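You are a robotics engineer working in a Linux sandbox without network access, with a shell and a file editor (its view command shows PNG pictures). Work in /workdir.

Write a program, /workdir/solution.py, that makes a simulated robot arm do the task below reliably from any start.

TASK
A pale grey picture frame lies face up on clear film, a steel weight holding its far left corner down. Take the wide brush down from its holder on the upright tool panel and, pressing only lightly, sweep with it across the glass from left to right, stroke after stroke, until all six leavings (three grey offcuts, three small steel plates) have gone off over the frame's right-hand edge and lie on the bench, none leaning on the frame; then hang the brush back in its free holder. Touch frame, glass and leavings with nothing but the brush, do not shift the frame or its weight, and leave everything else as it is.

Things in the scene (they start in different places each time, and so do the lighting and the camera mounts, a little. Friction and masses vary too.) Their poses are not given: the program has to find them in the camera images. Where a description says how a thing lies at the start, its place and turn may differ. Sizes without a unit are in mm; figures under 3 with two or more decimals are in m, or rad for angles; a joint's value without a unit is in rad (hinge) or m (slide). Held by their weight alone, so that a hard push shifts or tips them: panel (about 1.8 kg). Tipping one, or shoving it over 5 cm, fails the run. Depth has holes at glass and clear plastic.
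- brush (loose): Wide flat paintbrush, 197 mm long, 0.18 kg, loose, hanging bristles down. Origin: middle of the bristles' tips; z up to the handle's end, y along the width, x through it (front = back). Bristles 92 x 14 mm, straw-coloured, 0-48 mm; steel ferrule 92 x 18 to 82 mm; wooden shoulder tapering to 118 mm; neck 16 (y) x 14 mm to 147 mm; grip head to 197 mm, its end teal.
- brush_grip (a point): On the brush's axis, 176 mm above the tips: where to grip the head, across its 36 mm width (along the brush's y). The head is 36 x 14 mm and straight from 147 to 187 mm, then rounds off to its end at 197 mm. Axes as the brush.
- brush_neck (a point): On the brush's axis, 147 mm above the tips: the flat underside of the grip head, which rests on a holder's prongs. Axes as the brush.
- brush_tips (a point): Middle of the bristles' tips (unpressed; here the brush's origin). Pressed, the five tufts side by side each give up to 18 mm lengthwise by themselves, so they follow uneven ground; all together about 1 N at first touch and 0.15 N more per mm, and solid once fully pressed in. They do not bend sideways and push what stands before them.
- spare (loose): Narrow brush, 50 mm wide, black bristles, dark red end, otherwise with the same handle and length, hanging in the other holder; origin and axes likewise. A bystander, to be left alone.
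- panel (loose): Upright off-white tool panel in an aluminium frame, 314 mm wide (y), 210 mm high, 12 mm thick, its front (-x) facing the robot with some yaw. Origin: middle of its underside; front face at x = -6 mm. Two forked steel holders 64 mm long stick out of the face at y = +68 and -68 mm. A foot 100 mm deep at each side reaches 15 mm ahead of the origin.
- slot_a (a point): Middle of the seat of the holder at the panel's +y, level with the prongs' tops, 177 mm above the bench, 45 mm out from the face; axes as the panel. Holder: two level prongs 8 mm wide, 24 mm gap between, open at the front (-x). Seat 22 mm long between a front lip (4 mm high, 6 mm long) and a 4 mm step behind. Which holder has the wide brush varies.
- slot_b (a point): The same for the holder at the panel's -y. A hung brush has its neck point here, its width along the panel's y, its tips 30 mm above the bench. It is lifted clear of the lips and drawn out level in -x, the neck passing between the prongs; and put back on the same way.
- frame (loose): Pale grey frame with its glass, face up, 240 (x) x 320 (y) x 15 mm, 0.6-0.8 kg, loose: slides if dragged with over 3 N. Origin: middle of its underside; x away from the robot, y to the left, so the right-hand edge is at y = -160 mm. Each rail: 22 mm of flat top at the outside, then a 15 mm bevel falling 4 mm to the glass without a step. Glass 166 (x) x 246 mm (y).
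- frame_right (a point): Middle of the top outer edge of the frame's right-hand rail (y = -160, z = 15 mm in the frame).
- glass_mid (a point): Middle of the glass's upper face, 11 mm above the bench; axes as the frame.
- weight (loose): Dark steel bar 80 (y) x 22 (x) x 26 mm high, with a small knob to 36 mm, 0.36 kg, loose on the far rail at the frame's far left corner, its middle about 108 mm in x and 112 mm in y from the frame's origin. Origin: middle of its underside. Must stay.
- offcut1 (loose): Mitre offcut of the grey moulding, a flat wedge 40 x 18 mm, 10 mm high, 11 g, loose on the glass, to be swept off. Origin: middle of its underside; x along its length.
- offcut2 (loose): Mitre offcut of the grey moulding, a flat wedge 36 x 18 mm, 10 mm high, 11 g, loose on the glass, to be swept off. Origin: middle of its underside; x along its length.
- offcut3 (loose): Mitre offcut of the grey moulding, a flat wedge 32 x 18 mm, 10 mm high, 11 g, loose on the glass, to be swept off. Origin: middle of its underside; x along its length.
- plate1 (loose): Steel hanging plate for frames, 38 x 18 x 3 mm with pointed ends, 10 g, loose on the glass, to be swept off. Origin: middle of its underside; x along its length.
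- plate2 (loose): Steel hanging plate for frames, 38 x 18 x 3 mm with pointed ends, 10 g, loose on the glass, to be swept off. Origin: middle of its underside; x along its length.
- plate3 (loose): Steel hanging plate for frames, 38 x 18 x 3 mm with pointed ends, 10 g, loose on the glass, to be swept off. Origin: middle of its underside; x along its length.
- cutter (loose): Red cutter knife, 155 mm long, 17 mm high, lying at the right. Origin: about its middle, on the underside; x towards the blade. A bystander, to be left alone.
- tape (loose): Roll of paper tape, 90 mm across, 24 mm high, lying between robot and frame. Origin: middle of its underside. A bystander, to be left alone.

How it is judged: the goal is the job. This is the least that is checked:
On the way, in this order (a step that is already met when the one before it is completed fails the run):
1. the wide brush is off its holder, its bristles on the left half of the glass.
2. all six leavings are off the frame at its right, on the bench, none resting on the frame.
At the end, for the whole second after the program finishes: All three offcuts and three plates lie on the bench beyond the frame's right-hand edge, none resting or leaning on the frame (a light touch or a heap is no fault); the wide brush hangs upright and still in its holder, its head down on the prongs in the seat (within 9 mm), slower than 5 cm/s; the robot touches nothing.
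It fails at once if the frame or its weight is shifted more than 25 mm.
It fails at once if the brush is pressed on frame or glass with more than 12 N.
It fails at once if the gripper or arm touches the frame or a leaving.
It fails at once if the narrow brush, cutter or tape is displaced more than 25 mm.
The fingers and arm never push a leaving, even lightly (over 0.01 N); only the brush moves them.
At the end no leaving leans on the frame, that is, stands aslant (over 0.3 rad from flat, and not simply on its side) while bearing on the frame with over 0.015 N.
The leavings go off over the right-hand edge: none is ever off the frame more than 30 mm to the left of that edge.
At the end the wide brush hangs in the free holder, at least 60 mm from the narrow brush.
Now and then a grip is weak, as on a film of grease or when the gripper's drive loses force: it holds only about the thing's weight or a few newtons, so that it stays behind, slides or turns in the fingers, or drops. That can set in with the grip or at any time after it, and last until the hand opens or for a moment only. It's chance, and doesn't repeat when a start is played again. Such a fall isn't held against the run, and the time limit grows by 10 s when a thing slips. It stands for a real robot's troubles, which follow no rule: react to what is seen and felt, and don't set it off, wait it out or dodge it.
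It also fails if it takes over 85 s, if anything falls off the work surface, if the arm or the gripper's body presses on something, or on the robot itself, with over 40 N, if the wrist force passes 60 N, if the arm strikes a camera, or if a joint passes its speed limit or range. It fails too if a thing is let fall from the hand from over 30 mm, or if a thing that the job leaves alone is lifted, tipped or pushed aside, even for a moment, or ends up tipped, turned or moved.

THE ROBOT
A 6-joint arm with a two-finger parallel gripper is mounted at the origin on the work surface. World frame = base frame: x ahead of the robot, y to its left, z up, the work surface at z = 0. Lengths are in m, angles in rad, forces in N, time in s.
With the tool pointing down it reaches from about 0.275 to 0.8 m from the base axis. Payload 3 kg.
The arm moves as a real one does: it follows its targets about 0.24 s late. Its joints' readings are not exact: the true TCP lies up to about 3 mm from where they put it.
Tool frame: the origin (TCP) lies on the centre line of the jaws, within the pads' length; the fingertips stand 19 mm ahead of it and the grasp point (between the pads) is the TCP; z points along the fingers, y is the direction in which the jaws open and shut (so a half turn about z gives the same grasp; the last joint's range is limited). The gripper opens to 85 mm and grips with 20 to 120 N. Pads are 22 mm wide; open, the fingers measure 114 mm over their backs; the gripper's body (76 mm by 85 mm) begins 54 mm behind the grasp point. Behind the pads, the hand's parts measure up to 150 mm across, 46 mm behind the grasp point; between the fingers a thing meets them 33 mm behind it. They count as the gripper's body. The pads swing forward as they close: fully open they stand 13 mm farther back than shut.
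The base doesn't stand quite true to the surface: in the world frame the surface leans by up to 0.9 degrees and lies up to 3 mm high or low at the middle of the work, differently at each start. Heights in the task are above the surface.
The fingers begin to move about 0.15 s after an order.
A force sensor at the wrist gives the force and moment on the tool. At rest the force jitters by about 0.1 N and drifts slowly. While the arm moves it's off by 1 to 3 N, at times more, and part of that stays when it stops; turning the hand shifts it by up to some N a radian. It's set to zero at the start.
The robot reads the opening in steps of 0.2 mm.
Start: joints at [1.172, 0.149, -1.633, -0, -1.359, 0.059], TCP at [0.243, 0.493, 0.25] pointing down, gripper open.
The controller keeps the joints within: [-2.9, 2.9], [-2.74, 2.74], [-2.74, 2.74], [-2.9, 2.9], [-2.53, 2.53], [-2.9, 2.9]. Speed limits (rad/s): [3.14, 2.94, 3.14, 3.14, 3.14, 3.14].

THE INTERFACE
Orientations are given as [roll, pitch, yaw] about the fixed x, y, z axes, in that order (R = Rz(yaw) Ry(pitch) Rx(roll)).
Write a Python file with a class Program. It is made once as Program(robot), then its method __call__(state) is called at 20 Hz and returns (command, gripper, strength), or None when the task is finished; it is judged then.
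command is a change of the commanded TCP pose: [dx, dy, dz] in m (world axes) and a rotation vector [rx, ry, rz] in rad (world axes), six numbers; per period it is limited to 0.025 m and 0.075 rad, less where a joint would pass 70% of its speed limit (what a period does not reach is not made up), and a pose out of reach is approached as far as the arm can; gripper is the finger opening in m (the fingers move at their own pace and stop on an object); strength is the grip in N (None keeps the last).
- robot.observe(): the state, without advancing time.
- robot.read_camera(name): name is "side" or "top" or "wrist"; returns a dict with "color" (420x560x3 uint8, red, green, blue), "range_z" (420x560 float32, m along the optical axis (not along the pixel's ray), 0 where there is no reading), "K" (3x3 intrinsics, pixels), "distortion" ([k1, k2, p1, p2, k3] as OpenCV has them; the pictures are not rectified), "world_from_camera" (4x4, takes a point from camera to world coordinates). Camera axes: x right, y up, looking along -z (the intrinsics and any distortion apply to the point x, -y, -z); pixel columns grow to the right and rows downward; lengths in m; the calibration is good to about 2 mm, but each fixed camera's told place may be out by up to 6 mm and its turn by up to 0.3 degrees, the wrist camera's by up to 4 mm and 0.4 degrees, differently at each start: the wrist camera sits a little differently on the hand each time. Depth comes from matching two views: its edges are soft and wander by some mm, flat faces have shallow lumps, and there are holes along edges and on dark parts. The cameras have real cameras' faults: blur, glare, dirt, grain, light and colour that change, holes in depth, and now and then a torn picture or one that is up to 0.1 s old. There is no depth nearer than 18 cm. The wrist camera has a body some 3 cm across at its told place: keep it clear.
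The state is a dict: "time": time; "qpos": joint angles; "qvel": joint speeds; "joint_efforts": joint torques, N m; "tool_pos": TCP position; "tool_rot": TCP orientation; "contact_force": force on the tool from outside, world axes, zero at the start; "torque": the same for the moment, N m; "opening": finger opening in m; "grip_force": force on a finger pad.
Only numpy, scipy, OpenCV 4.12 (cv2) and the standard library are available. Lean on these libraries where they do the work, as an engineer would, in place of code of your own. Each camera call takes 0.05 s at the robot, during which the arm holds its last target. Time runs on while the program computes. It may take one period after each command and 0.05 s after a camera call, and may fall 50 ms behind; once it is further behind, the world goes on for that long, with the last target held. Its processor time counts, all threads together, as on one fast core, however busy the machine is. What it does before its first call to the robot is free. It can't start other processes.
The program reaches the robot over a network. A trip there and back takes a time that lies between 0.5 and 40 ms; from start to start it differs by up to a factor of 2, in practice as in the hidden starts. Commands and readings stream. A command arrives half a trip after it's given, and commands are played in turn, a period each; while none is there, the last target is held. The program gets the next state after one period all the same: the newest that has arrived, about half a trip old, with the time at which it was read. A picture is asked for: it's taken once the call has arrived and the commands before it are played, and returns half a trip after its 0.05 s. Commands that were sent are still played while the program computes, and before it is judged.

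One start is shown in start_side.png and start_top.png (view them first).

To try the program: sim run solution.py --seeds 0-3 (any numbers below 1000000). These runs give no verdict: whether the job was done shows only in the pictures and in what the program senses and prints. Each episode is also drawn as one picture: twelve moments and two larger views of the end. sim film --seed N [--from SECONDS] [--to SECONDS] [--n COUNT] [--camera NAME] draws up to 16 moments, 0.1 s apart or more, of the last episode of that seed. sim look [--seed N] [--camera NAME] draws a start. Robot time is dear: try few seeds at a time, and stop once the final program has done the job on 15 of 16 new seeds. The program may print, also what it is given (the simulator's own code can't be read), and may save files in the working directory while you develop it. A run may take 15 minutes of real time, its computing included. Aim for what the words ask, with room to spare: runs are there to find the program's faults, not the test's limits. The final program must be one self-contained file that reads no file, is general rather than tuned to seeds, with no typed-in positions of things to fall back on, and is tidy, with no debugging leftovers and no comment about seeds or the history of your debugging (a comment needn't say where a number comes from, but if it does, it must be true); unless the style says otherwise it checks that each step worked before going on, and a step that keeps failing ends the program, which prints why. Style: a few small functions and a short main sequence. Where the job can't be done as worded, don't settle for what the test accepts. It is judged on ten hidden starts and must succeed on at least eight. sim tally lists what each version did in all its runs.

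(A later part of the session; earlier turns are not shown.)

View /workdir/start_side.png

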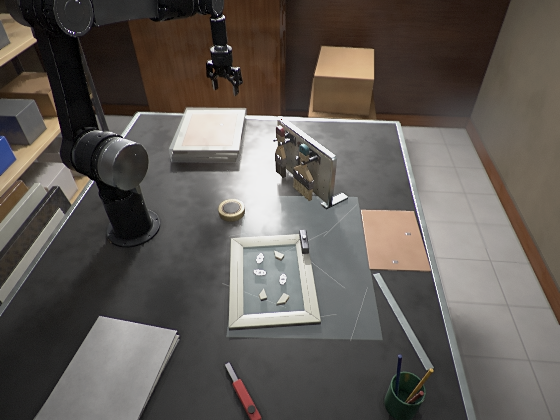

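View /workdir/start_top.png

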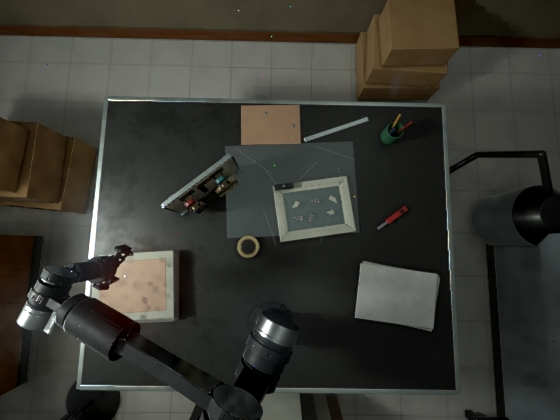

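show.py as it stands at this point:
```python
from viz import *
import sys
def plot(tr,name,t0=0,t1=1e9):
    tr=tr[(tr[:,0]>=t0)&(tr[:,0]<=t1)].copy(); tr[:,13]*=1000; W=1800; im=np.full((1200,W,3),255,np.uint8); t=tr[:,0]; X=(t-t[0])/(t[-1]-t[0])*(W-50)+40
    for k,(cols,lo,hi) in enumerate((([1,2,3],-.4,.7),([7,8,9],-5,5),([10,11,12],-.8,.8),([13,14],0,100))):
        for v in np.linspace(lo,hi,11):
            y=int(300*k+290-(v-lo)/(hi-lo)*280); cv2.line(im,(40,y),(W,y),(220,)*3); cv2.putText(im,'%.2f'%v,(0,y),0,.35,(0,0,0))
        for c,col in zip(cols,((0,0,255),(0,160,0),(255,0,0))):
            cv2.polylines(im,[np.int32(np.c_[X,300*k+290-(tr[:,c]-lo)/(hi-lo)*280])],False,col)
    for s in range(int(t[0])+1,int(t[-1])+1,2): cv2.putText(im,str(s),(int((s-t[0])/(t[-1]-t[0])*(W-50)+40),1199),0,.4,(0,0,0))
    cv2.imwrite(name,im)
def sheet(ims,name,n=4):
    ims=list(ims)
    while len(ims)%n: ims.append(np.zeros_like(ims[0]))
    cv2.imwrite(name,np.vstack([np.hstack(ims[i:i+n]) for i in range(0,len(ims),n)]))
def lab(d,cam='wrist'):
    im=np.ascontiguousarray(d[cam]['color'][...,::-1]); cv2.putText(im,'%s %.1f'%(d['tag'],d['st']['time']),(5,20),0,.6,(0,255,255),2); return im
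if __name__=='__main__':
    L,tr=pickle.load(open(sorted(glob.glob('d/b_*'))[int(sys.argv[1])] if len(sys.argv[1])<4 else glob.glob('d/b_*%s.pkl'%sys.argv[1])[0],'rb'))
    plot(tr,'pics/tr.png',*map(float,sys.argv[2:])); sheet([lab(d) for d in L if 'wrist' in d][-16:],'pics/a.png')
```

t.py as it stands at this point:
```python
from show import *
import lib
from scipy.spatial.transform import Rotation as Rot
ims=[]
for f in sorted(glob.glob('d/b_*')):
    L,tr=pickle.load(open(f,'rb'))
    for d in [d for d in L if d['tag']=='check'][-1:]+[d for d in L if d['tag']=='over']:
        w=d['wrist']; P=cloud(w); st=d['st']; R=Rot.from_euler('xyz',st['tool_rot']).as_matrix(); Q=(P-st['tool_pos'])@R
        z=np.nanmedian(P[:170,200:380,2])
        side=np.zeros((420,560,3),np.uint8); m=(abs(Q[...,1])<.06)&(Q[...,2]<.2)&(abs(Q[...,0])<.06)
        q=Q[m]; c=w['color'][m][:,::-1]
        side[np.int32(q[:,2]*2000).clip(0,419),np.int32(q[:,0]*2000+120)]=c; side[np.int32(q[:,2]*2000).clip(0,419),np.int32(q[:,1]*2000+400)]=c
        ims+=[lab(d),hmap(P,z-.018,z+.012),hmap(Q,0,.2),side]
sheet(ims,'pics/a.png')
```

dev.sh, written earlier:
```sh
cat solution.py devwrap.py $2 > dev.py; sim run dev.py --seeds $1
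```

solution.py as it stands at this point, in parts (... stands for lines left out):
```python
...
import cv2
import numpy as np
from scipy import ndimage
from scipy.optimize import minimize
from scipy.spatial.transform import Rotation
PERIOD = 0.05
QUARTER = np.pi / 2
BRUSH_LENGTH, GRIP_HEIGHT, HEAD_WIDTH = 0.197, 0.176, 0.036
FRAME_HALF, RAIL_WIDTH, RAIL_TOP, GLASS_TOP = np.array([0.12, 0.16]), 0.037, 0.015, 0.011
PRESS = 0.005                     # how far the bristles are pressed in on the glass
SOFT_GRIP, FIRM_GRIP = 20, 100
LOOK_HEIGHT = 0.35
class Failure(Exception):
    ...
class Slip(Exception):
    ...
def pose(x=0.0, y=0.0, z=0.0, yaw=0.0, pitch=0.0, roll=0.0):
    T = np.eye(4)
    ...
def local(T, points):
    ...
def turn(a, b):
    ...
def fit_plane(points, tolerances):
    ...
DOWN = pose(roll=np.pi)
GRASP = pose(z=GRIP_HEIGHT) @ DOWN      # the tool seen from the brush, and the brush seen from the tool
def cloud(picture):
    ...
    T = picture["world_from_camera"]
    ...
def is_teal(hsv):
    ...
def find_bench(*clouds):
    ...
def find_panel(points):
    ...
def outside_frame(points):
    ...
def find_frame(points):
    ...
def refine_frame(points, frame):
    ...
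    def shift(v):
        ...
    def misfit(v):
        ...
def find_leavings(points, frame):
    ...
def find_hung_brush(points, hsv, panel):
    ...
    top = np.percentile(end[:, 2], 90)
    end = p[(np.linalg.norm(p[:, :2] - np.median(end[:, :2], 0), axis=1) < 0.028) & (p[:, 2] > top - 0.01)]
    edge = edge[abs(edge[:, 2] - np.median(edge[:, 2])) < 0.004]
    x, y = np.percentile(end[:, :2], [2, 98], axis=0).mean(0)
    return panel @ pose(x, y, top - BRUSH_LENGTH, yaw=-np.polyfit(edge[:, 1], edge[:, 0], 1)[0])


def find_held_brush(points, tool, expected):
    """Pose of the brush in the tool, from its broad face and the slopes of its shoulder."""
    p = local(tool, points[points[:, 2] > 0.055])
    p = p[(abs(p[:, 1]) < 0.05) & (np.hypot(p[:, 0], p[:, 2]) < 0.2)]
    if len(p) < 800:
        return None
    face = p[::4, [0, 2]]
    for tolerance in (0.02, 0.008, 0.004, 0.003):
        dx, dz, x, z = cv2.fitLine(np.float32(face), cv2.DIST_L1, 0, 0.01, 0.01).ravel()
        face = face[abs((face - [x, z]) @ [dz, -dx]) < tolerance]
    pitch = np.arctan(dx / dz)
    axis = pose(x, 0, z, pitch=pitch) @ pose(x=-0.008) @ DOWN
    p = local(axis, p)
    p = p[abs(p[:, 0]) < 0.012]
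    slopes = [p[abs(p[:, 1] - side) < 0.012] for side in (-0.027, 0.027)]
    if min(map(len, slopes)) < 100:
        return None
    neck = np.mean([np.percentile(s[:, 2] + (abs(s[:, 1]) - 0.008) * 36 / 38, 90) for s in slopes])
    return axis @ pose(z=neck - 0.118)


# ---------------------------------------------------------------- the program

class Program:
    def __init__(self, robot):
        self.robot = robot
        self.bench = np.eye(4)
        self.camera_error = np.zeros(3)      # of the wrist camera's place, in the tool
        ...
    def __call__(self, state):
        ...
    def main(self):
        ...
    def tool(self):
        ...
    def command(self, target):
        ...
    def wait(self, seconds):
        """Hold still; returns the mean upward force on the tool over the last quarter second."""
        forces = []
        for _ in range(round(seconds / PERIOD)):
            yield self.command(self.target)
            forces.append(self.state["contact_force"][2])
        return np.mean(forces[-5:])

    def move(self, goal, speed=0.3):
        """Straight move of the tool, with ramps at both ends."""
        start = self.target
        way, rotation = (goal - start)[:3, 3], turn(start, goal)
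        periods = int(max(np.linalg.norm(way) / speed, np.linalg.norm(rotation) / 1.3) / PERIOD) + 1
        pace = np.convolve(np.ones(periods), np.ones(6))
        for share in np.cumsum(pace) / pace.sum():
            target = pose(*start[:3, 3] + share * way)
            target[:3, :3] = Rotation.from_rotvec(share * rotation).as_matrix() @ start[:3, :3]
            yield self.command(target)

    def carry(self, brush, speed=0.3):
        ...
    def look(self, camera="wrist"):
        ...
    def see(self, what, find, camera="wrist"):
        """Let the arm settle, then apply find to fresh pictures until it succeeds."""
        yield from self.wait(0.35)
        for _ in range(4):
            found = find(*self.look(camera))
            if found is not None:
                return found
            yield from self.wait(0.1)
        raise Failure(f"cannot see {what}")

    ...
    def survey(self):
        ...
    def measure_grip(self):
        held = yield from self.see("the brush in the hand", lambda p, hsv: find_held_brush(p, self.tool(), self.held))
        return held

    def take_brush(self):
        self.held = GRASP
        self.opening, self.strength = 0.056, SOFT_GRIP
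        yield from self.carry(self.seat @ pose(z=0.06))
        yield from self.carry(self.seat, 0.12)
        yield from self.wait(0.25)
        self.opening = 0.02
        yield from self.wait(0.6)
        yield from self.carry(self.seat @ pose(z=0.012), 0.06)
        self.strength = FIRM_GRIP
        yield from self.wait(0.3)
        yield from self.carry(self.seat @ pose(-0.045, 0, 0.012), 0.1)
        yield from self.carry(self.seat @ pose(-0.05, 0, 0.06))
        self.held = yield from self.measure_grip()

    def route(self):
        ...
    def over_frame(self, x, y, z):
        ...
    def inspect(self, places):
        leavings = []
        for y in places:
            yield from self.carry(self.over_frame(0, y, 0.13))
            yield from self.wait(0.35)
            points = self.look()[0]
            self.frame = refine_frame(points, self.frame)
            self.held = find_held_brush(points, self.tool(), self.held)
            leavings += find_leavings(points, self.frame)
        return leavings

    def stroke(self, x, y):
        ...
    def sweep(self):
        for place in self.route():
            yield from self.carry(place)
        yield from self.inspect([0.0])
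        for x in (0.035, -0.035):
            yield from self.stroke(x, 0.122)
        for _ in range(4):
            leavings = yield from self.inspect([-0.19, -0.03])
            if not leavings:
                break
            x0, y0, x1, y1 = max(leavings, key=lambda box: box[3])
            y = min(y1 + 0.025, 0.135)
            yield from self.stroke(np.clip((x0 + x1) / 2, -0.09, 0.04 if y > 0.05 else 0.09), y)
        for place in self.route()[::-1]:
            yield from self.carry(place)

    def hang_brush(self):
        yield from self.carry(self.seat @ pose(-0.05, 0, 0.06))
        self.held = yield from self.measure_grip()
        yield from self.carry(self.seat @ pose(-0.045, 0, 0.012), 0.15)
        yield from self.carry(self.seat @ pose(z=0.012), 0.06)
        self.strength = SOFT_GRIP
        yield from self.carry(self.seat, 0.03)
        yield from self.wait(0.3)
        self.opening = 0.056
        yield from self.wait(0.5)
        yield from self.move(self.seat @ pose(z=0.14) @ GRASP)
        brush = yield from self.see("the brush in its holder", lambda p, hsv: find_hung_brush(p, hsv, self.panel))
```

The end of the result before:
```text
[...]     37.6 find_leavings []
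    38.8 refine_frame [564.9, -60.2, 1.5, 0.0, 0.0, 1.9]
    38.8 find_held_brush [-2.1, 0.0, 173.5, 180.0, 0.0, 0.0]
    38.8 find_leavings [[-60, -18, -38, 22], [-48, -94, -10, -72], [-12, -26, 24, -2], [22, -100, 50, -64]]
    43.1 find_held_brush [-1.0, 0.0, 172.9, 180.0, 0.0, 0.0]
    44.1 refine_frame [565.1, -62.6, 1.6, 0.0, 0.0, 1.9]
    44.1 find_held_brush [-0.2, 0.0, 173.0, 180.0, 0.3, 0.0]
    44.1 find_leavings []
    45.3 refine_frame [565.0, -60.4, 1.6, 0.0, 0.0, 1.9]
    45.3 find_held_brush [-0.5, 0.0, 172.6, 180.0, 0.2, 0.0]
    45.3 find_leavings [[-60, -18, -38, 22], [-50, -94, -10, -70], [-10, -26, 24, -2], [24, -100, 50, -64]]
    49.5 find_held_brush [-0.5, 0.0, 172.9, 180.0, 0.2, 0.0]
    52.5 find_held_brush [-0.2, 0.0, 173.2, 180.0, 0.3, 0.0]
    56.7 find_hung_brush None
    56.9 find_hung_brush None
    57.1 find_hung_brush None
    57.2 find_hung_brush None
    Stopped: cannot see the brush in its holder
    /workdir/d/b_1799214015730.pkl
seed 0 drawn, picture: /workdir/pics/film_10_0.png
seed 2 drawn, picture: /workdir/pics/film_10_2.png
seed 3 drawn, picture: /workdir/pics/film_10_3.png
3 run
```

```bash
cd /workdir; python3 show.py -1; cat > t.py <<'E'
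from show import *
np.set_printoptions(precision=3,suppress=True,linewidth=200)
L,tr=pickle.load(open(sorted(glob.glob('d/b_*'))[-1],'rb'))
v=np.diff(tr[:,15:21],axis=0)/np.diff(tr[:,0])[:,None]
for i in range(0,330,5): print(tr[i,0].round(2),(tr[i,1:4]-tr[i,4:7])*1000,v[i],tr[i,7:10],tr[i,13:15])
E
python3 t.py
```

View /workdir/pics/tr.png

```text
0.0 [ 0.033 -0.    -2.219] [-0. -0.  0. -0. -0. -0.] [0. 0. 0.] [0.085 0.   ]
0.49 [  0.798   0.204 -45.382] [ 0.    -0.004  0.104  0.    -0.159 -0.   ] [-0.084 -0.499 -0.513] [0.085 0.   ]
0.74 [  1.548   0.378 -54.183] [ 0.    -0.08   0.352  0.    -0.408  0.001] [0.041 0.107 0.351] [0.085 0.   ]
0.99 [-18.286  14.877 -12.204] [ 0.    -0.029  0.133  0.    -0.162 -0.041] [0.164 0.284 0.295] [0.085 0.   ]
1.24 [-63.767  45.745  -2.062] [-0.344 -0.054  0.001 -0.001 -0.021 -0.826] [-0.613  0.773  0.796] [0.085 0.   ]
1.49 [-73.336  56.105   2.599] [-0.514 -0.002 -0.001  0.    -0.004 -1.182] [ 0.206  0.538 -1.093] [0.085 0.   ]
1.74 [-76.312  55.296   2.974] [-0.529  0.072  0.114 -0.    -0.008 -1.228] [ 0.927 -1.557  1.034] [0.085 0.   ]
1.99 [-76.032  55.975   4.361] [-0.509  0.196  0.225 -0.003 -0.019 -1.214] [-0.288  0.832 -0.086] [0.085 0.   ]
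2.24 [-75.779  56.588   4.799] [-0.475  0.288  0.344 -0.    -0.041 -1.181] [ 0.315 -0.037  0.617] [0.085 0.   ]
2.49 [-55.51   43.006   5.737] [-0.409  0.355  0.436 -0.    -0.071 -1.048] [-0.851 -1.029 -0.768] [0.085 0.   ]
2.74 [-13.513  12.623   5.54 ] [-0.142  0.144  0.174 -0.    -0.033 -0.371] [ 0.674 -0.044  0.135] [0.085 0.   ]
3.06 [-1.946  2.691  2.442] [-0.019  0.027  0.013 -0.023 -0.003 -0.029] [-0.568 -0.198 -0.249] [0.085 0.   ]
3.31 [-0.357  0.796  0.967] [-0.003  0.004  0.001  0.    -0.001  0.507] [-0.259 -0.297 -0.059] [0.085 0.   ]
3.56 [-0.241  0.595  0.833] [ 0.    -0.001  0.001 -0.001 -0.     1.122] [-0.877  0.474  0.215] [0.085 0.   ]
3.81 [-0.231  0.572  0.836] [ 0.001  0.     0.001  0.    -0.     1.24 ] [ 0.432  0.71  -0.018] [0.085 0.   ]
4.06 [-0.24   0.594  0.836] [-0.     0.     0.    -0.    -0.     1.255] [ 0.137 -0.818  0.47 ] [0.085 0.   ]
4.31 [-0.236  0.589  0.838] [-0.    -0.    -0.    -0.001 -0.     1.255] [ 0.26  -0.281  0.062] [0.085 0.   ]
4.56 [-0.238  0.596  0.841] [-0.    -0.    -0.     0.     0.     0.746] [-0.177  0.253 -0.238] [0.085 0.   ]
4.81 [-0.137  0.367  0.899] [-0.     0.     0.    -0.016 -0.     0.141] [-0.111  0.1   -0.41 ] [0.085 0.   ]
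5.12 [-15.626  17.316  29.424] [-0.04   0.014  0.001  0.     0.023  0.   ] [ 0.063  0.002 -0.25 ] [0.082 0.   ]
5.38 [-26.456  31.867  53.638] [-0.215  0.183 -0.157 -0.     0.305 -0.246] [0.537 0.257 0.77 ] [0.056 0.   ]
5.62 [-7.712  8.54  20.012] [-0.12   0.119 -0.048 -0.     0.162 -0.136] [ 0.435 -0.538 -0.401] [0.056 0.   ]
5.88 [-0.735  0.591 27.788] [-0.008  0.028 -0.095  0.     0.136 -0.021] [-0.345  0.439  0.005] [0.056 0.   ]
6.12 [-0.222  0.194 30.019] [-0.004  0.054 -0.143  0.     0.191 -0.002] [ 0.099 -0.981 -0.33 ] [0.056 0.   ]
6.38 [-0.027 -0.11  10.959] [-0.002  0.038 -0.08  -0.     0.116  0.   ] [-0.127  0.196 -0.912] [0.056 0.   ]
6.62 [ 0.24  -0.157  1.999] [-0.001  0.003 -0.01   0.     0.019  0.   ] [0.06  0.149 0.038] [0.056 0.   ]
6.88 [0.215 0.237 0.967] [ 0.     0.     0.001  0.001  0.001 -0.   ] [ 0.313 -1.088  0.621] [0.038 0.381]
7.12 [0.235 0.272 1.002] [ 0.  0.  0. -0.  0.  0.] [-0.712 -0.168  3.229] [ 0.036 25.355]
7.38 [ 0.322  0.276 -5.003] [ 0.     0.     0.001  0.    -0.    -0.   ] [-0.684 -0.183  3.39 ] [ 0.036 25.359]
7.62 [ -0.191   0.063 -11.055] [-0.001  0.     0.004  0.    -0.089  0.001] [ 0.639  0.059 -0.092] [ 0.036 24.973]
7.88 [-1.012 -0.235 -6.609] [-0.    -0.012  0.03   0.001 -0.024  0.   ] [ 0.133 -0.451 -1.623] [  0.034 101.688]
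8.12 [ 5.902  4.403 -1.186] [-0.    -0.025  0.     0.    -0.001  0.   ] [-0.003 -0.447 -1.873] [  0.034 101.738]
8.38 [19.906 14.03   3.949] [-0.03  -0.158 -0.245 -0.     0.03  -0.026] [ 0.556 -0.376 -1.178] [  0.034 101.74 ]
8.62 [15.4   10.997  1.459] [-0.037 -0.206 -0.269  0.     0.069 -0.036] [ 0.156 -0.108 -1.839] [  0.034 101.742]
8.88 [  5.344   3.544 -18.38 ] [-0.013 -0.078 -0.077  0.     0.003 -0.014] [-0.313 -0.516 -2.343] [  0.034 101.742]
9.12 [  2.012   1.759 -35.133] [-0.006 -0.11   0.107 -0.    -0.263 -0.008] [-0.071 -0.722 -3.398] [  0.034 101.732]
9.38 [ 0.996  0.602 -5.243] [-0.002 -0.031  0.05   0.    -0.081 -0.003] [-0.593 -0.055 -1.187] [  0.034 101.715]
9.7 [3.95  2.975 6.305] [-0.004 -0.015 -0.     0.024 -0.    -0.008] [ 0.046 -0.476 -1.904] [  0.034 101.716]
9.95 [20.613 14.718 34.245] [-0.138 -0.553 -0.844  0.258  0.904 -0.24 ] [ 0.802  0.009 -1.118] [  0.034 101.741]
10.2 [25.183 20.408 41.612] [-0.337 -0.813 -1.278  0.871  1.463 -0.921] [-0.199  0.222 -1.158] [  0.034 101.74 ]
10.45 [24.462 26.101 44.518] [-0.473 -0.407 -0.852  1.793  0.857 -1.923] [-1.282 -0.463 -2.524] [  0.034 101.763]
10.7 [28.776 30.283 54.218] [-0.524 -0.014 -0.465  1.917  0.017 -2.164] [ 0.29  -0.341 -1.988] [  0.034 101.793]
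10.95 [29.705 31.373 57.744] [-0.618  0.36  -0.394  1.735 -0.7   -2.166] [ 0.248  0.044 -1.519] [  0.034 101.819]
11.2 [ 5.81  43.099 37.069] [-0.335  0.38  -0.056  0.487 -0.526 -0.811] [-0.397  0.766 -2.235] [  0.034 101.844]
11.45 [-22.902  78.315  34.232] [-0.417  0.783  0.964 -1.001 -0.855  0.14 ] [-2.308  0.526 -1.827] [  0.034 101.846]
11.7 [ 1.099 55.385 38.475] [-0.221  0.818  1.125 -0.835 -0.789  0.196] [ 0.301 -0.316 -1.073] [  0.034 101.858]
11.95 [21.024 67.8   23.997] [-0.119  0.277  0.458 -0.377 -0.432  0.073] [ 0.786  0.797 -2.427] [  0.034 101.857]
12.2 [26.613 96.799 17.396] [-0.229  0.476  0.885 -0.577 -0.847  0.038] [-0.605 -0.042 -1.305] [  0.034 101.848]
12.45 [25.048 69.122 24.363] [-0.153  0.507  0.922 -0.447 -0.811 -0.   ] [ 0.815 -0.724 -2.179] [  0.034 101.866]
12.7 [19.629 28.538 32.072] [-0.033  0.142  0.246 -0.12  -0.221 -0.011] [ 0.098 -0.021 -1.847] [  0.034 101.871]
13.02 [13.827 12.281 25.73 ] [ 0.001  0.015  0.013 -0.029 -0.008  0.   ] [ 0.075 -0.072 -1.738] [  0.034 101.856]
13.27 [  7.322 -24.547   7.068] [ 0.24  -0.488 -0.318 -0.372  0.483  0.175] [-0.889 -1.864 -3.09 ] [  0.034 101.856]
13.52 [  6.11  -34.564   2.513] [ 0.584 -0.775 -0.425 -0.74   0.748  0.545] [-0.225 -1.251 -3.202] [  0.034 101.799]
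13.77 [  5.551 -35.565   2.196] [ 0.787 -0.571 -0.267 -1.003  0.591  0.896] [-0.99  -1.53  -0.507] [  0.034 101.752]
14.02 [  4.748 -36.756   1.988] [ 0.895 -0.224 -0.052 -1.215  0.218  1.117] [-1.535  0.429 -1.038] [  0.034 101.724]
14.27 [  5.863 -23.934   6.556] [ 0.815  0.074  0.15  -1.15  -0.197  0.984] [-0.696  0.616 -2.395] [  0.034 101.706]
14.52 [12.362  6.914 31.977] [ 0.279  0.117  0.082 -0.392 -0.124  0.327] [-0.285  1.17  -1.631] [  0.034 101.738]
14.77 [13.984 15.881 54.267] [ 0.046  0.062 -0.003 -0.061  0.025  0.088] [-0.432  0.167 -1.924] [  0.034 101.74 ]
15.02 [15.011 18.754 53.738] [ 0.011  0.07  -0.134 -0.015  0.164  0.059] [-0.759 -0.586 -2.263] [  0.034 101.743]
15.27 [14.401 19.358 34.681] [ 0.001  0.033 -0.051 -0.006  0.079  0.026] [-0.47  -0.223 -2.298] [  0.034 101.741]
15.52 [14.377 24.012 28.969] [ 0.     0.002 -0.006 -0.     0.012  0.003] [ 0.113 -0.037 -2.094] [  0.034 101.74 ]
15.77 [12.513 59.171 26.865] [-0.077 -0.    -0.054 -0.011  0.048 -0.11 ] [-0.062  0.983 -2.118] [  0.034 101.739]
16.02 [11.702 73.478 23.956] [-0.283 -0.102 -0.09  -0.033  0.098 -0.229] [-0.38  -0.705 -2.679] [  0.034 101.741]
16.27 [12.5   72.854 27.509] [-0.29  -0.051 -0.062 -0.028  0.102 -0.258] [ 0.226  0.226 -1.279] [  0.034 101.74 ]
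16.52 [12.538 72.845 27.843] [-0.289 -0.014 -0.019 -0.023  0.097 -0.267] [-0.782 -0.357 -2.188] [  0.034 101.74 ]
16.77 [12.205 73.004 27.979] [-0.291 -0.    -0.    -0.015  0.088 -0.272] [ 0.268  0.171 -2.068] [  0.034 101.74 ]
```

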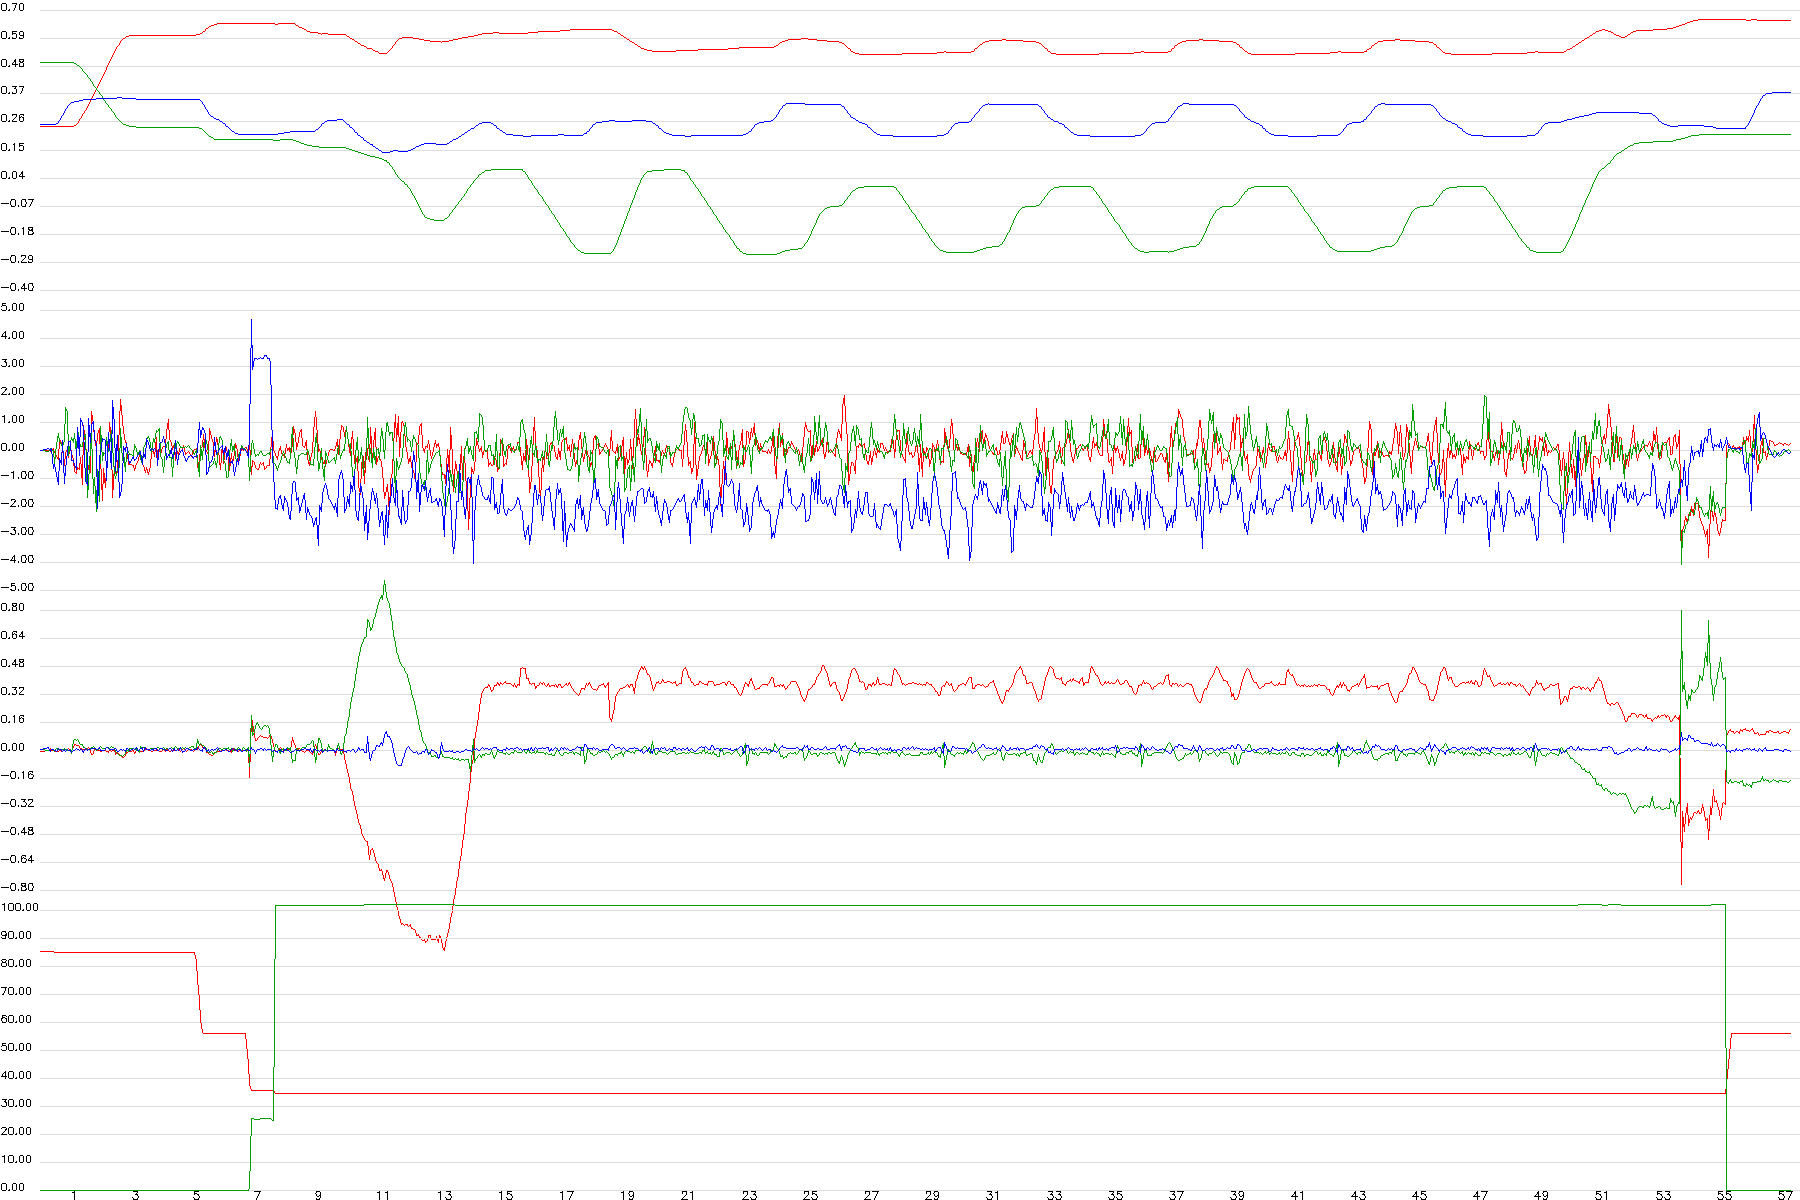

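```bash
cd /workdir; python3 - <<'E'
s=open('solution.py').read()
s=s.replace('''def find_held_brush(points, tool, expected):
    """Pose of the brush in the tool, from its broad face and the slopes of its shoulder."""
    p = local(tool, points[points[:, 2] > 0.055])
''','''def find_held_brush(points, tool, panel):
    """Pose of the brush in the tool, from its broad face and the slopes of its shoulder."""
    x, y, z = local(panel, points).T
    on_panel = (abs(y) < 0.19) & (x < 0.12) & (x > np.where(z > 0.162, -0.078, -0.03))
    p = local(tool, points[(z > 0.055) & ~on_panel])
''')
s=s.replace("self.tool(), self.held)","self.tool(), self.panel)")
s=s.replace('''        yield from self.wait(0.35)
        for _ in range(4):''','''        yield from self.settle()
        for _ in range(4):''')
s=s.replace('''    def move(self, goal''','''    def settle(self):
        """Wait for the arm to stop, and take up any motion that the controller left out."""
        yield from self.wait(0.3)
        for _ in range(10):
            if abs(self.state["qvel"]).max() > 0.04:
                yield from self.wait(PERIOD)
        tool = self.tool()
        if np.linalg.norm((tool - self.target)[:3, 3]) > 0.004 or np.linalg.norm(turn(tool, self.target)) > 0.02:
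            print("resync", (tool - self.target)[:3, 3])
            self.target = tool

    def move(self, goal''')
s=s.replace('''            yield from self.wait(0.35)
            points''','''            yield from self.settle()
            points''')
s=s.replace("self.inspect([0.0])","self.inspect([0.03])")
s=s.replace('''        self.strength = FIRM_GRIP
        yield from self.wait(0.3)
''','''        self.strength = FIRM_GRIP
        yield from self.measure_grip()
''')
s=s.replace("        self.strength = SOFT_GRIP\n        yield from self.carry(self.seat, 0.03)","        yield from self.carry(self.seat, 0.03)")
open('solution.py','w').write(s)
E
cat > t.py <<'E'
from solution import *
import pickle,glob
def _p(T): return None if T is None else np.round(np.r_[T[:3,3]*1000,np.degrees(Rotation.from_matrix(T[:3,:3]).as_euler('xyz'))],1).tolist()
def tl(st): r,p,y=st['tool_rot']; return pose(*st['tool_pos'],y,p,r)
for f in sorted(glob.glob('old/b_*')):
    L,tr=pickle.load(open(f,'rb')); panel=find_panel(cloud(L[0]['top'])[0])
    for d in L[4:]:
        print(d['tag'],_p(find_held_brush(cloud(d['wrist'])[0],tl(d['st']),panel)))
for f in sorted(glob.glob('d/b_*')):
    L,tr=pickle.load(open(f,'rb'))
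    for d in L[4:5]+L[-5:-4]:
        B=d['bench']; print(d['tag'],_p(find_held_brush(local(B,cloud(d['wrist'])[0]),np.linalg.inv(B)@tl(d['st']),d['panel'])))
E
python3 t.py
```

```text
grip None
lift None
out [8.5, 0.0, 173.7, 180.0, 3.4, 0.0]
over [7.0, 0.0, 174.3, 180.0, 3.1, 0.0]
down [10.1, 0.0, 173.4, 180.0, 5.4, 0.0]
end [8.2, 0.0, 173.5, 180.0, 4.7, 0.0]
up [4.1, 0.0, 173.6, 180.0, 2.2, 0.0]
down [7.1, 0.0, 173.9, 180.0, 4.0, 0.0]
end [7.1, 0.0, 173.7, 180.0, 4.4, 0.0]
up [2.7, 0.0, 173.8, 180.0, 1.7, 0.0]
down [7.6, 0.0, 173.7, 180.0, 4.7, 0.0]
end [7.5, 0.0, 174.0, 180.0, 4.6, 0.0]
up [2.8, 0.0, 173.6, 180.0, 1.8, 0.0]
check [3.2, 0.0, 173.8, 180.0, 1.6, 0.0]
check [3.1, 0.0, 173.8, 180.0, 1.7, 0.0]
done None
grip [2.1, 0.0, 181.7, 180.0, 2.5, 0.0]
lift [0.8, 0.0, 188.8, 180.0, 1.7, 0.0]
out [-2.0, 0.0, 173.1, 180.0, 0.7, 0.0]
over [-1.6, 0.0, 173.2, 180.0, 0.3, 0.0]
down [2.3, 0.0, 172.8, 180.0, 2.9, 0.0]
end [0.5, 0.0, 172.9, 180.0, 2.4, 0.0]
up [-3.6, 0.0, 172.9, 180.0, -0.0, 0.0]
down [1.0, 0.0, 172.8, 180.0, 2.7, 0.0]
end [1.7, 0.0, 172.8, 180.0, 3.3, 0.0]
up [-3.5, 0.0, 172.8, 180.0, 0.0, 0.0]
down [0.9, 0.0, 172.8, 180.0, 2.5, 0.0]
end [0.4, 0.0, 172.8, 180.0, 2.2, 0.0]
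up [-3.7, 0.0, 172.8, 180.0, -0.1, 0.0]
check [-2.9, 0.0, 173.0, 180.0, -0.0, 0.0]
check [-3.2, 0.0, 172.7, 180.0, -0.0, 0.0]
done None
held_brush [-1.7, 0.0, 174.6, 180.0, 0.1, 0.0]
Traceback (most recent call last):
  File "/workdir/t.py", line 12, in <module>
    B=d['bench']; print(d['tag'],_p(find_held_brush(local(B,cloud(d['wrist'])[0]),np.linalg.inv(B)@tl(d['st']),d['panel'])))
                                                                  ~^^^^^^^^^
KeyError: 'wrist'
```

```bash
cd /workdir; cat > t.py <<'E'
from solution import *
import pickle,glob
def tl(st): r,p,y=st['tool_rot']; return pose(*st['tool_pos'],y,p,r)
ims=[]
for f in sorted(glob.glob('old/b_*')):
    L,tr=pickle.load(open(f,'rb')); panel=find_panel(cloud(L[0]['top'])[0])
    for d in L[4:]:
        hsv=cv2.cvtColor(d['wrist']['color'],cv2.COLOR_RGB2HSV); m=is_teal(hsv.reshape(-1,3)).reshape(420,560); m[:200]=0; m[:,:200]=0; m[:,360:]=0
        r,c=np.nonzero(ndimage.binary_opening(m,np.ones((3,3)))); print(d['tag'],len(r),len(r) and np.percentile(r,[3,50,97]))
    d=[d for d in L if d['tag']=='check'][0]
    P,hsv=cloud(d['wrist']); T=tl(d['st'])@find_held_brush(P,tl(d['st']),panel); p=local(T,P); m=(abs(p[:,1])<.06)&(p[:,2]>-.02)&(abs(p[:,0])<.03); p=p[m]
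    im=np.zeros((700,800,3),np.uint8); 
    cv2.polylines(im,[np.int32([(y*4+250,600-z*4) for y,z in ((-8,147),(-8,118),(-46,82),(-46,0),(46,0),(46,82),(8,118),(8,147))])],False,(0,0,255))
    cv2.polylines(im,[np.int32([(y*4+650,600-z*4) for y,z in ((7,147),(7,82),(9,82),(9,48),(7,48),(7,0),(-7,0))])],False,(0,0,255))
    im[np.int32(600-p[:,2]*4000).clip(0,699),np.int32(p[:,1]*4000+250)]=255; im[np.int32(600-p[:,2]*4000).clip(0,699),np.int32(p[:,0]*4000+650)]=255; ims.append(im)
cv2.imwrite('pics/a.png',np.hstack(ims))
E
python3 t.py
```

View /workdir/pics/a.png

```text
grip 5351 [293. 325. 359.]
lift 5504 [293. 324. 358.]
out 5498 [292. 326. 360.]
over 4109 [292. 321. 359.]
down 743 [295. 344. 361.]
end 3437 [293. 323. 359.]
up 2643 [294. 327. 360.]
down 755 [332. 346. 361.]
end 3236 [293. 325. 359.]
up 3693 [293. 324. 359.]
down 5072 [292.  319.5 358. ]
end 4142 [292. 321. 357.]
up 3549 [293. 323. 358.]
check 3797 [299. 327. 359.]
check 5075 [292. 321. 358.]
done 1183 [206. 219. 231.]
grip 7460 [294. 331. 366.]
lift 7264 [295. 331. 366.]
out 6843 [296. 332. 366.]
over 7613 [295. 332. 365.]
down 7997 [295. 332. 366.]
end 7544 [296. 333. 367.]
up 7454 [296. 332. 366.]
down 8167 [295. 332. 365.]
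end 7675 [296. 333. 371.]
up 7773 [296. 333. 367.]
down 7999 [295. 333. 409.]
end 7720 [296. 333. 367.]
up 7390 [296. 332. 366.]
check 7197 [301. 340. 408.]
check 9525 [297. 338. 407.]
done 2196 [214. 231. 249.]
```

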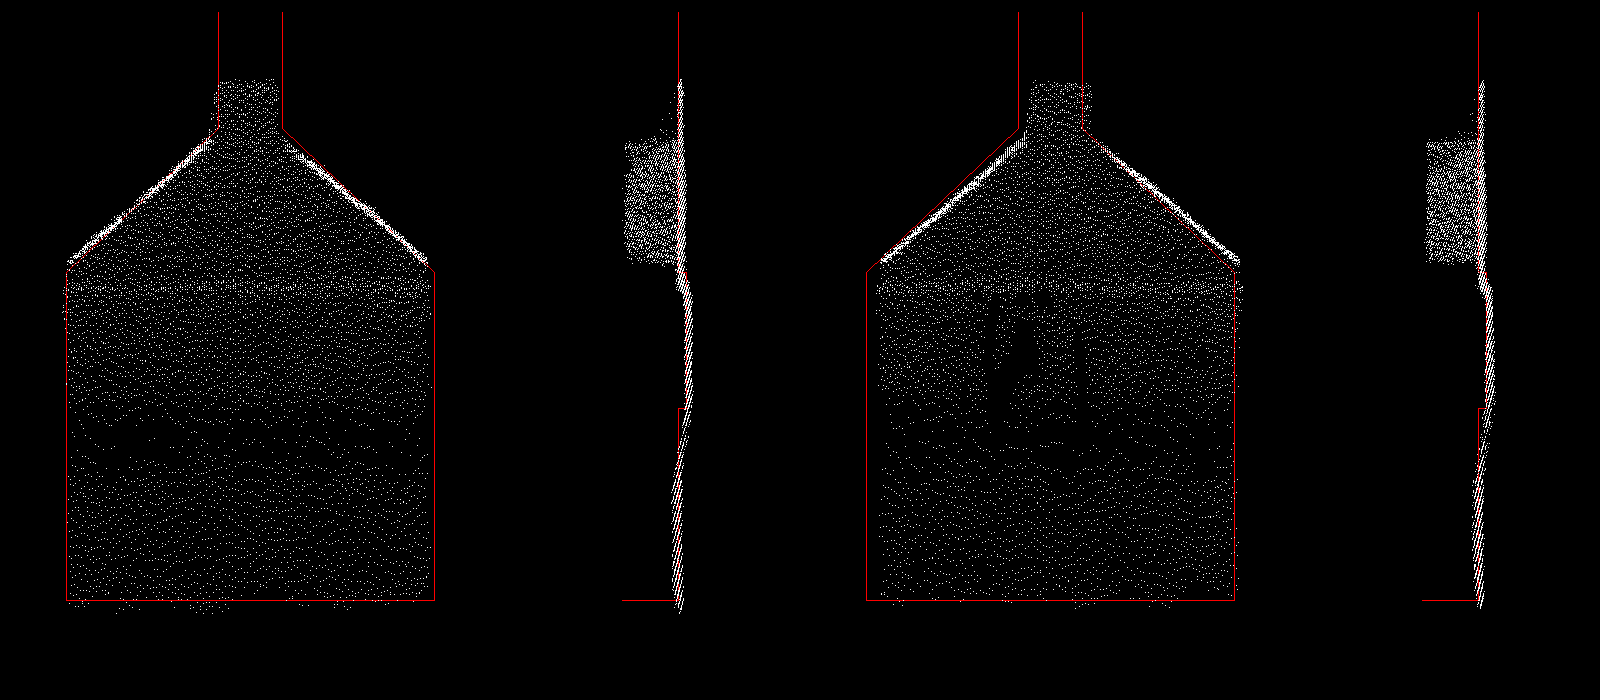

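```bash
cd /workdir; python3 - <<'E'
s=open('solution.py').read()
s=s.replace("* 36 / 38, 90)","* 0.8, 85)")
s=s.replace('''# ---------------------------------------------------------------- the program''','''def head_shift(before, after):
    """Pixel rows by which the head moved between the pads from one wrist picture to the next."""
    match = cv2.matchTemplate(after["color"][215:375, 245:305], before["color"][255:335, 250:300], cv2.TM_CCOEFF_NORMED)
    return cv2.minMaxLoc(match)[3][1] - 40


# ---------------------------------------------------------------- the program''')
s=s.replace('''        yield from self.carry(self.seat @ pose(z=0.012), 0.06)
        self.strength = FIRM_GRIP
        yield from self.measure_grip()
''','''        before = self.robot.read_camera("wrist")
        yield from self.carry(self.seat @ pose(z=0.012), 0.06)
        self.strength = FIRM_GRIP
        yield from self.settle()
        print("shift", head_shift(before, self.robot.read_camera("wrist")))
''')
open('solution.py','w').write(s)
E
mv d/b_* old/; bash dev.sh 0,2,3,4
```

```text
seed 0: ran (33.27 s, 0.11 s of it while the program computed)
  peaks (forces smoothed over 0.04 s; joint_speed as a share of its limit): {'wrist_N': 5.48, 'joint_speed': 0.54}
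  printed:
    2.5 find_hung_brush [388.4, 454.0, 29.0, 0.0, 0.0, 29.1]
    4.5 find_hung_brush [386.3, 453.3, 29.3, 0.0, 0.0, 29.5]
    resync [-0.00042104 -0.0004821  -0.00469179]
    shift 0
    9.3 find_held_brush [-1.5, 0.0, 177.2, 180.0, -0.2, 0.0]
    resync [-0.00127445  0.00321333  0.00576431]
    12.2 refine_frame [548.8, 24.5, -0.9, 0.0, 0.0, -10.7]
    12.2 find_held_brush [-0.7, 0.0, 177.5, 180.0, 0.4, 0.0]
    12.2 find_leavings [[-36, 32, 2, 56], [22, 70, 62, 90]]
    resync [ 0.00203329 -0.00259832 -0.00276347]
    16.9 find_held_brush [0.7, 0.0, 177.2, 180.0, 0.6, 0.0]
    22.3 find_held_brush [1.6, 0.0, 177.5, 180.0, 1.1, 0.0]
    23.3 refine_frame [549.0, 23.4, -1.0, 0.0, 0.0, -11.0]
    23.3 find_held_brush [1.6, 0.0, 177.4, 180.0, 0.9, 0.0]
    23.3 find_leavings []
    24.6 refine_frame [547.6, 18.0, -1.1, 0.0, 0.0, -10.7]
    24.6 find_held_brush [1.2, 0.0, 177.5, 180.0, 0.7, 0.0]
    24.6 find_leavings []
    27.6 find_held_brush [0.9, 0.0, 177.4, 180.0, 0.8, 0.0]
    31.9 find_hung_brush [386.8, 456.6, 28.3, 0.0, 0.0, 29.3]
    The leavings are off the frame and the brush hangs in its holder.
    /workdir/d/b_1799214147760.pkl
seed 2: ran (32.57 s, 0.1 s of it while the program computed)
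  peaks (forces smoothed over 0.04 s; joint_speed as a share of its limit): {'wrist_N': 4.34, 'joint_speed': 0.4}
  printed:
    3.1 find_hung_brush [638.4, 186.4, 30.2, 0.0, 0.0, 37.6]
    5.2 find_hung_brush [635.3, 184.5, 30.7, 0.0, 0.0, 37.6]
    resync [-6.98727693e-04 -5.14735182e-05 -4.46787111e-03]
    shift -1
    10.0 find_held_brush [-1.0, 0.0, 176.6, 180.0, 0.5, 0.0]
    resync [0.00199977 0.00185017 0.0046544 ]
    12.2 refine_frame [543.0, -53.3, 0.7, 0.0, 0.0, -9.3]
    12.2 find_held_brush [-2.8, 0.0, 180.3, 180.0, -0.3, 0.0]
    12.2 find_leavings [[-46, 60, -26, 100], [-22, 16, 6, 34], [10, 68, 50, 92], [44, 12, 62, 22]]
    16.9 find_held_brush [-1.3, 0.0, 179.9, 180.0, 0.1, 0.0]
    22.2 find_held_brush [-0.6, 0.0, 179.8, 180.0, 0.5, 0.0]
    23.2 refine_frame [543.5, -54.5, 1.0, 0.0, 0.0, -9.4]
    23.2 find_held_brush [-0.7, 0.0, 180.2, 180.0, 0.4, 0.0]
    23.2 find_leavings []
    24.5 refine_frame [542.2, -59.2, 0.6, 0.0, 0.0, -9.2]
    24.5 find_held_brush [-0.8, 0.0, 180.1, 180.0, 0.3, 0.0]
    24.5 find_leavings []
    26.9 find_held_brush [-0.9, 0.0, 180.0, 180.0, 0.1, 0.0]
    31.2 find_hung_brush [634.9, 186.9, 30.7, 0.0, 0.0, 37.7]
    The leavings are off the frame and the brush hangs in its holder.
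    /workdir/d/b_1799214147710.pkl
seed 3: ran (32.5 s, 0.1 s of it while the program computed)
  peaks (forces smoothed over 0.04 s; joint_speed as a share of its limit): {'wrist_N': 5.67, 'joint_speed': 0.4}
  printed:
    3.1 find_hung_brush [649.6, 190.6, 34.0, 0.0, 0.0, 35.5]
    5.1 find_hung_brush [651.0, 190.2, 33.5, 0.0, 0.0, 35.4]
    resync [-0.00076083 -0.00020489 -0.0050478 ]
    shift 0
    9.8 find_held_brush [-1.0, 0.0, 176.1, 180.0, 0.1, 0.0]
    resync [0.00192011 0.00047659 0.00569392]
    12.1 refine_frame [566.1, -62.8, 3.0, 0.0, 0.0, 2.1]
    12.1 find_held_brush [-0.8, 0.0, 176.3, 180.0, 0.4, 0.0]
    12.1 find_leavings [[-60, 10, -40, 24], [-48, 60, -24, 96], [4, 56, 26, 92], [32, -98, 48, -82]]
    16.8 find_held_brush [0.2, 0.0, 176.0, 180.0, 0.7, 0.0]
    22.1 find_held_brush [1.4, 0.0, 176.0, 180.0, 0.8, 0.0]
    23.1 refine_frame [566.2, -64.0, 2.1, 0.0, 0.0, 2.0]
    23.1 find_held_brush [2.0, 0.0, 176.3, 180.0, 1.0, 0.0]
    23.1 find_leavings []
    24.4 refine_frame [566.3, -66.5, 2.5, 0.0, 0.0, 2.2]
    24.4 find_held_brush [1.7, 0.0, 176.2, 180.0, 1.1, 0.0]
    24.4 find_leavings []
    26.8 find_held_brush [1.8, 0.0, 176.1, 180.0, 1.0, 0.0]
    31.1 find_hung_brush [649.8, 191.4, 34.0, 0.0, 0.0, 35.4]
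    The leavings are off the frame and the brush hangs in its holder.
    /workdir/d/b_1799214145413.pkl
seed 4: ran (33.76 s, 0.1 s of it while the program computed)
  peaks (forces smoothed over 0.04 s; joint_speed as a share of its limit): {'wrist_N': 18.77, 'joint_speed': 0.5}
  printed:
    2.6 find_hung_brush [412.6, 372.5, 28.7, 0.0, 0.0, 31.5]
    4.7 find_hung_brush [415.0, 371.8, 28.6, 0.0, 0.0, 31.3]
    shift -1
    9.4 find_held_brush [-1.6, 0.0, 177.2, 180.0, -0.1, 0.0]
    resync [-0.00106805  0.00388361  0.00090342]
    12.6 refine_frame [580.9, -167.4, 0.1, 0.0, 0.0, -9.4]
    12.6 find_held_brush [-1.8, 0.0, 177.4, 180.0, 0.1, 0.0]
    12.6 find_leavings [[-56, 76, -18, 96], [-44, 20, -26, 32], [16, 50, 46, 82]]
    resync [ 0.00135699 -0.00357541 -0.00268182]
    17.3 find_held_brush [-0.4, 0.0, 177.2, 180.0, 0.3, 0.0]
    22.6 find_held_brush [-0.3, 0.0, 177.2, 180.0, 0.3, 0.0]
    resync [-0.00280067 -0.00289378  0.00289234]
    23.6 refine_frame [580.1, -168.2, 0.3, 0.0, 0.0, -9.4]
    23.6 find_held_brush [0.1, 0.0, 177.5, 180.0, 0.3, 0.0]
    23.6 find_leavings []
    24.8 refine_frame [580.3, -171.6, 0.1, 0.0, 0.0, -9.1]
    24.8 find_held_brush [0.2, 0.0, 177.3, 180.0, 0.4, 0.0]
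    24.8 find_leavings []
    28.1 find_held_brush [0.3, 0.0, 177.2, 180.0, 0.4, 0.0]
    resync [ 0.00196484  0.00341358 -0.00414686]
    32.4 find_hung_brush [413.0, 373.9, 31.1, 0.0, 0.0, 31.3]
    The leavings are off the frame and the brush hangs in its holder.
    /workdir/d/b_1799214152944.pkl
seed 0 drawn, picture: /workdir/pics/film_14_0.png
seed 2 drawn, picture: /workdir/pics/film_14_2.png
seed 3 drawn, picture: /workdir/pics/film_14_3.png
seed 4 drawn, picture: /workdir/pics/film_14_4.png
4 run
```

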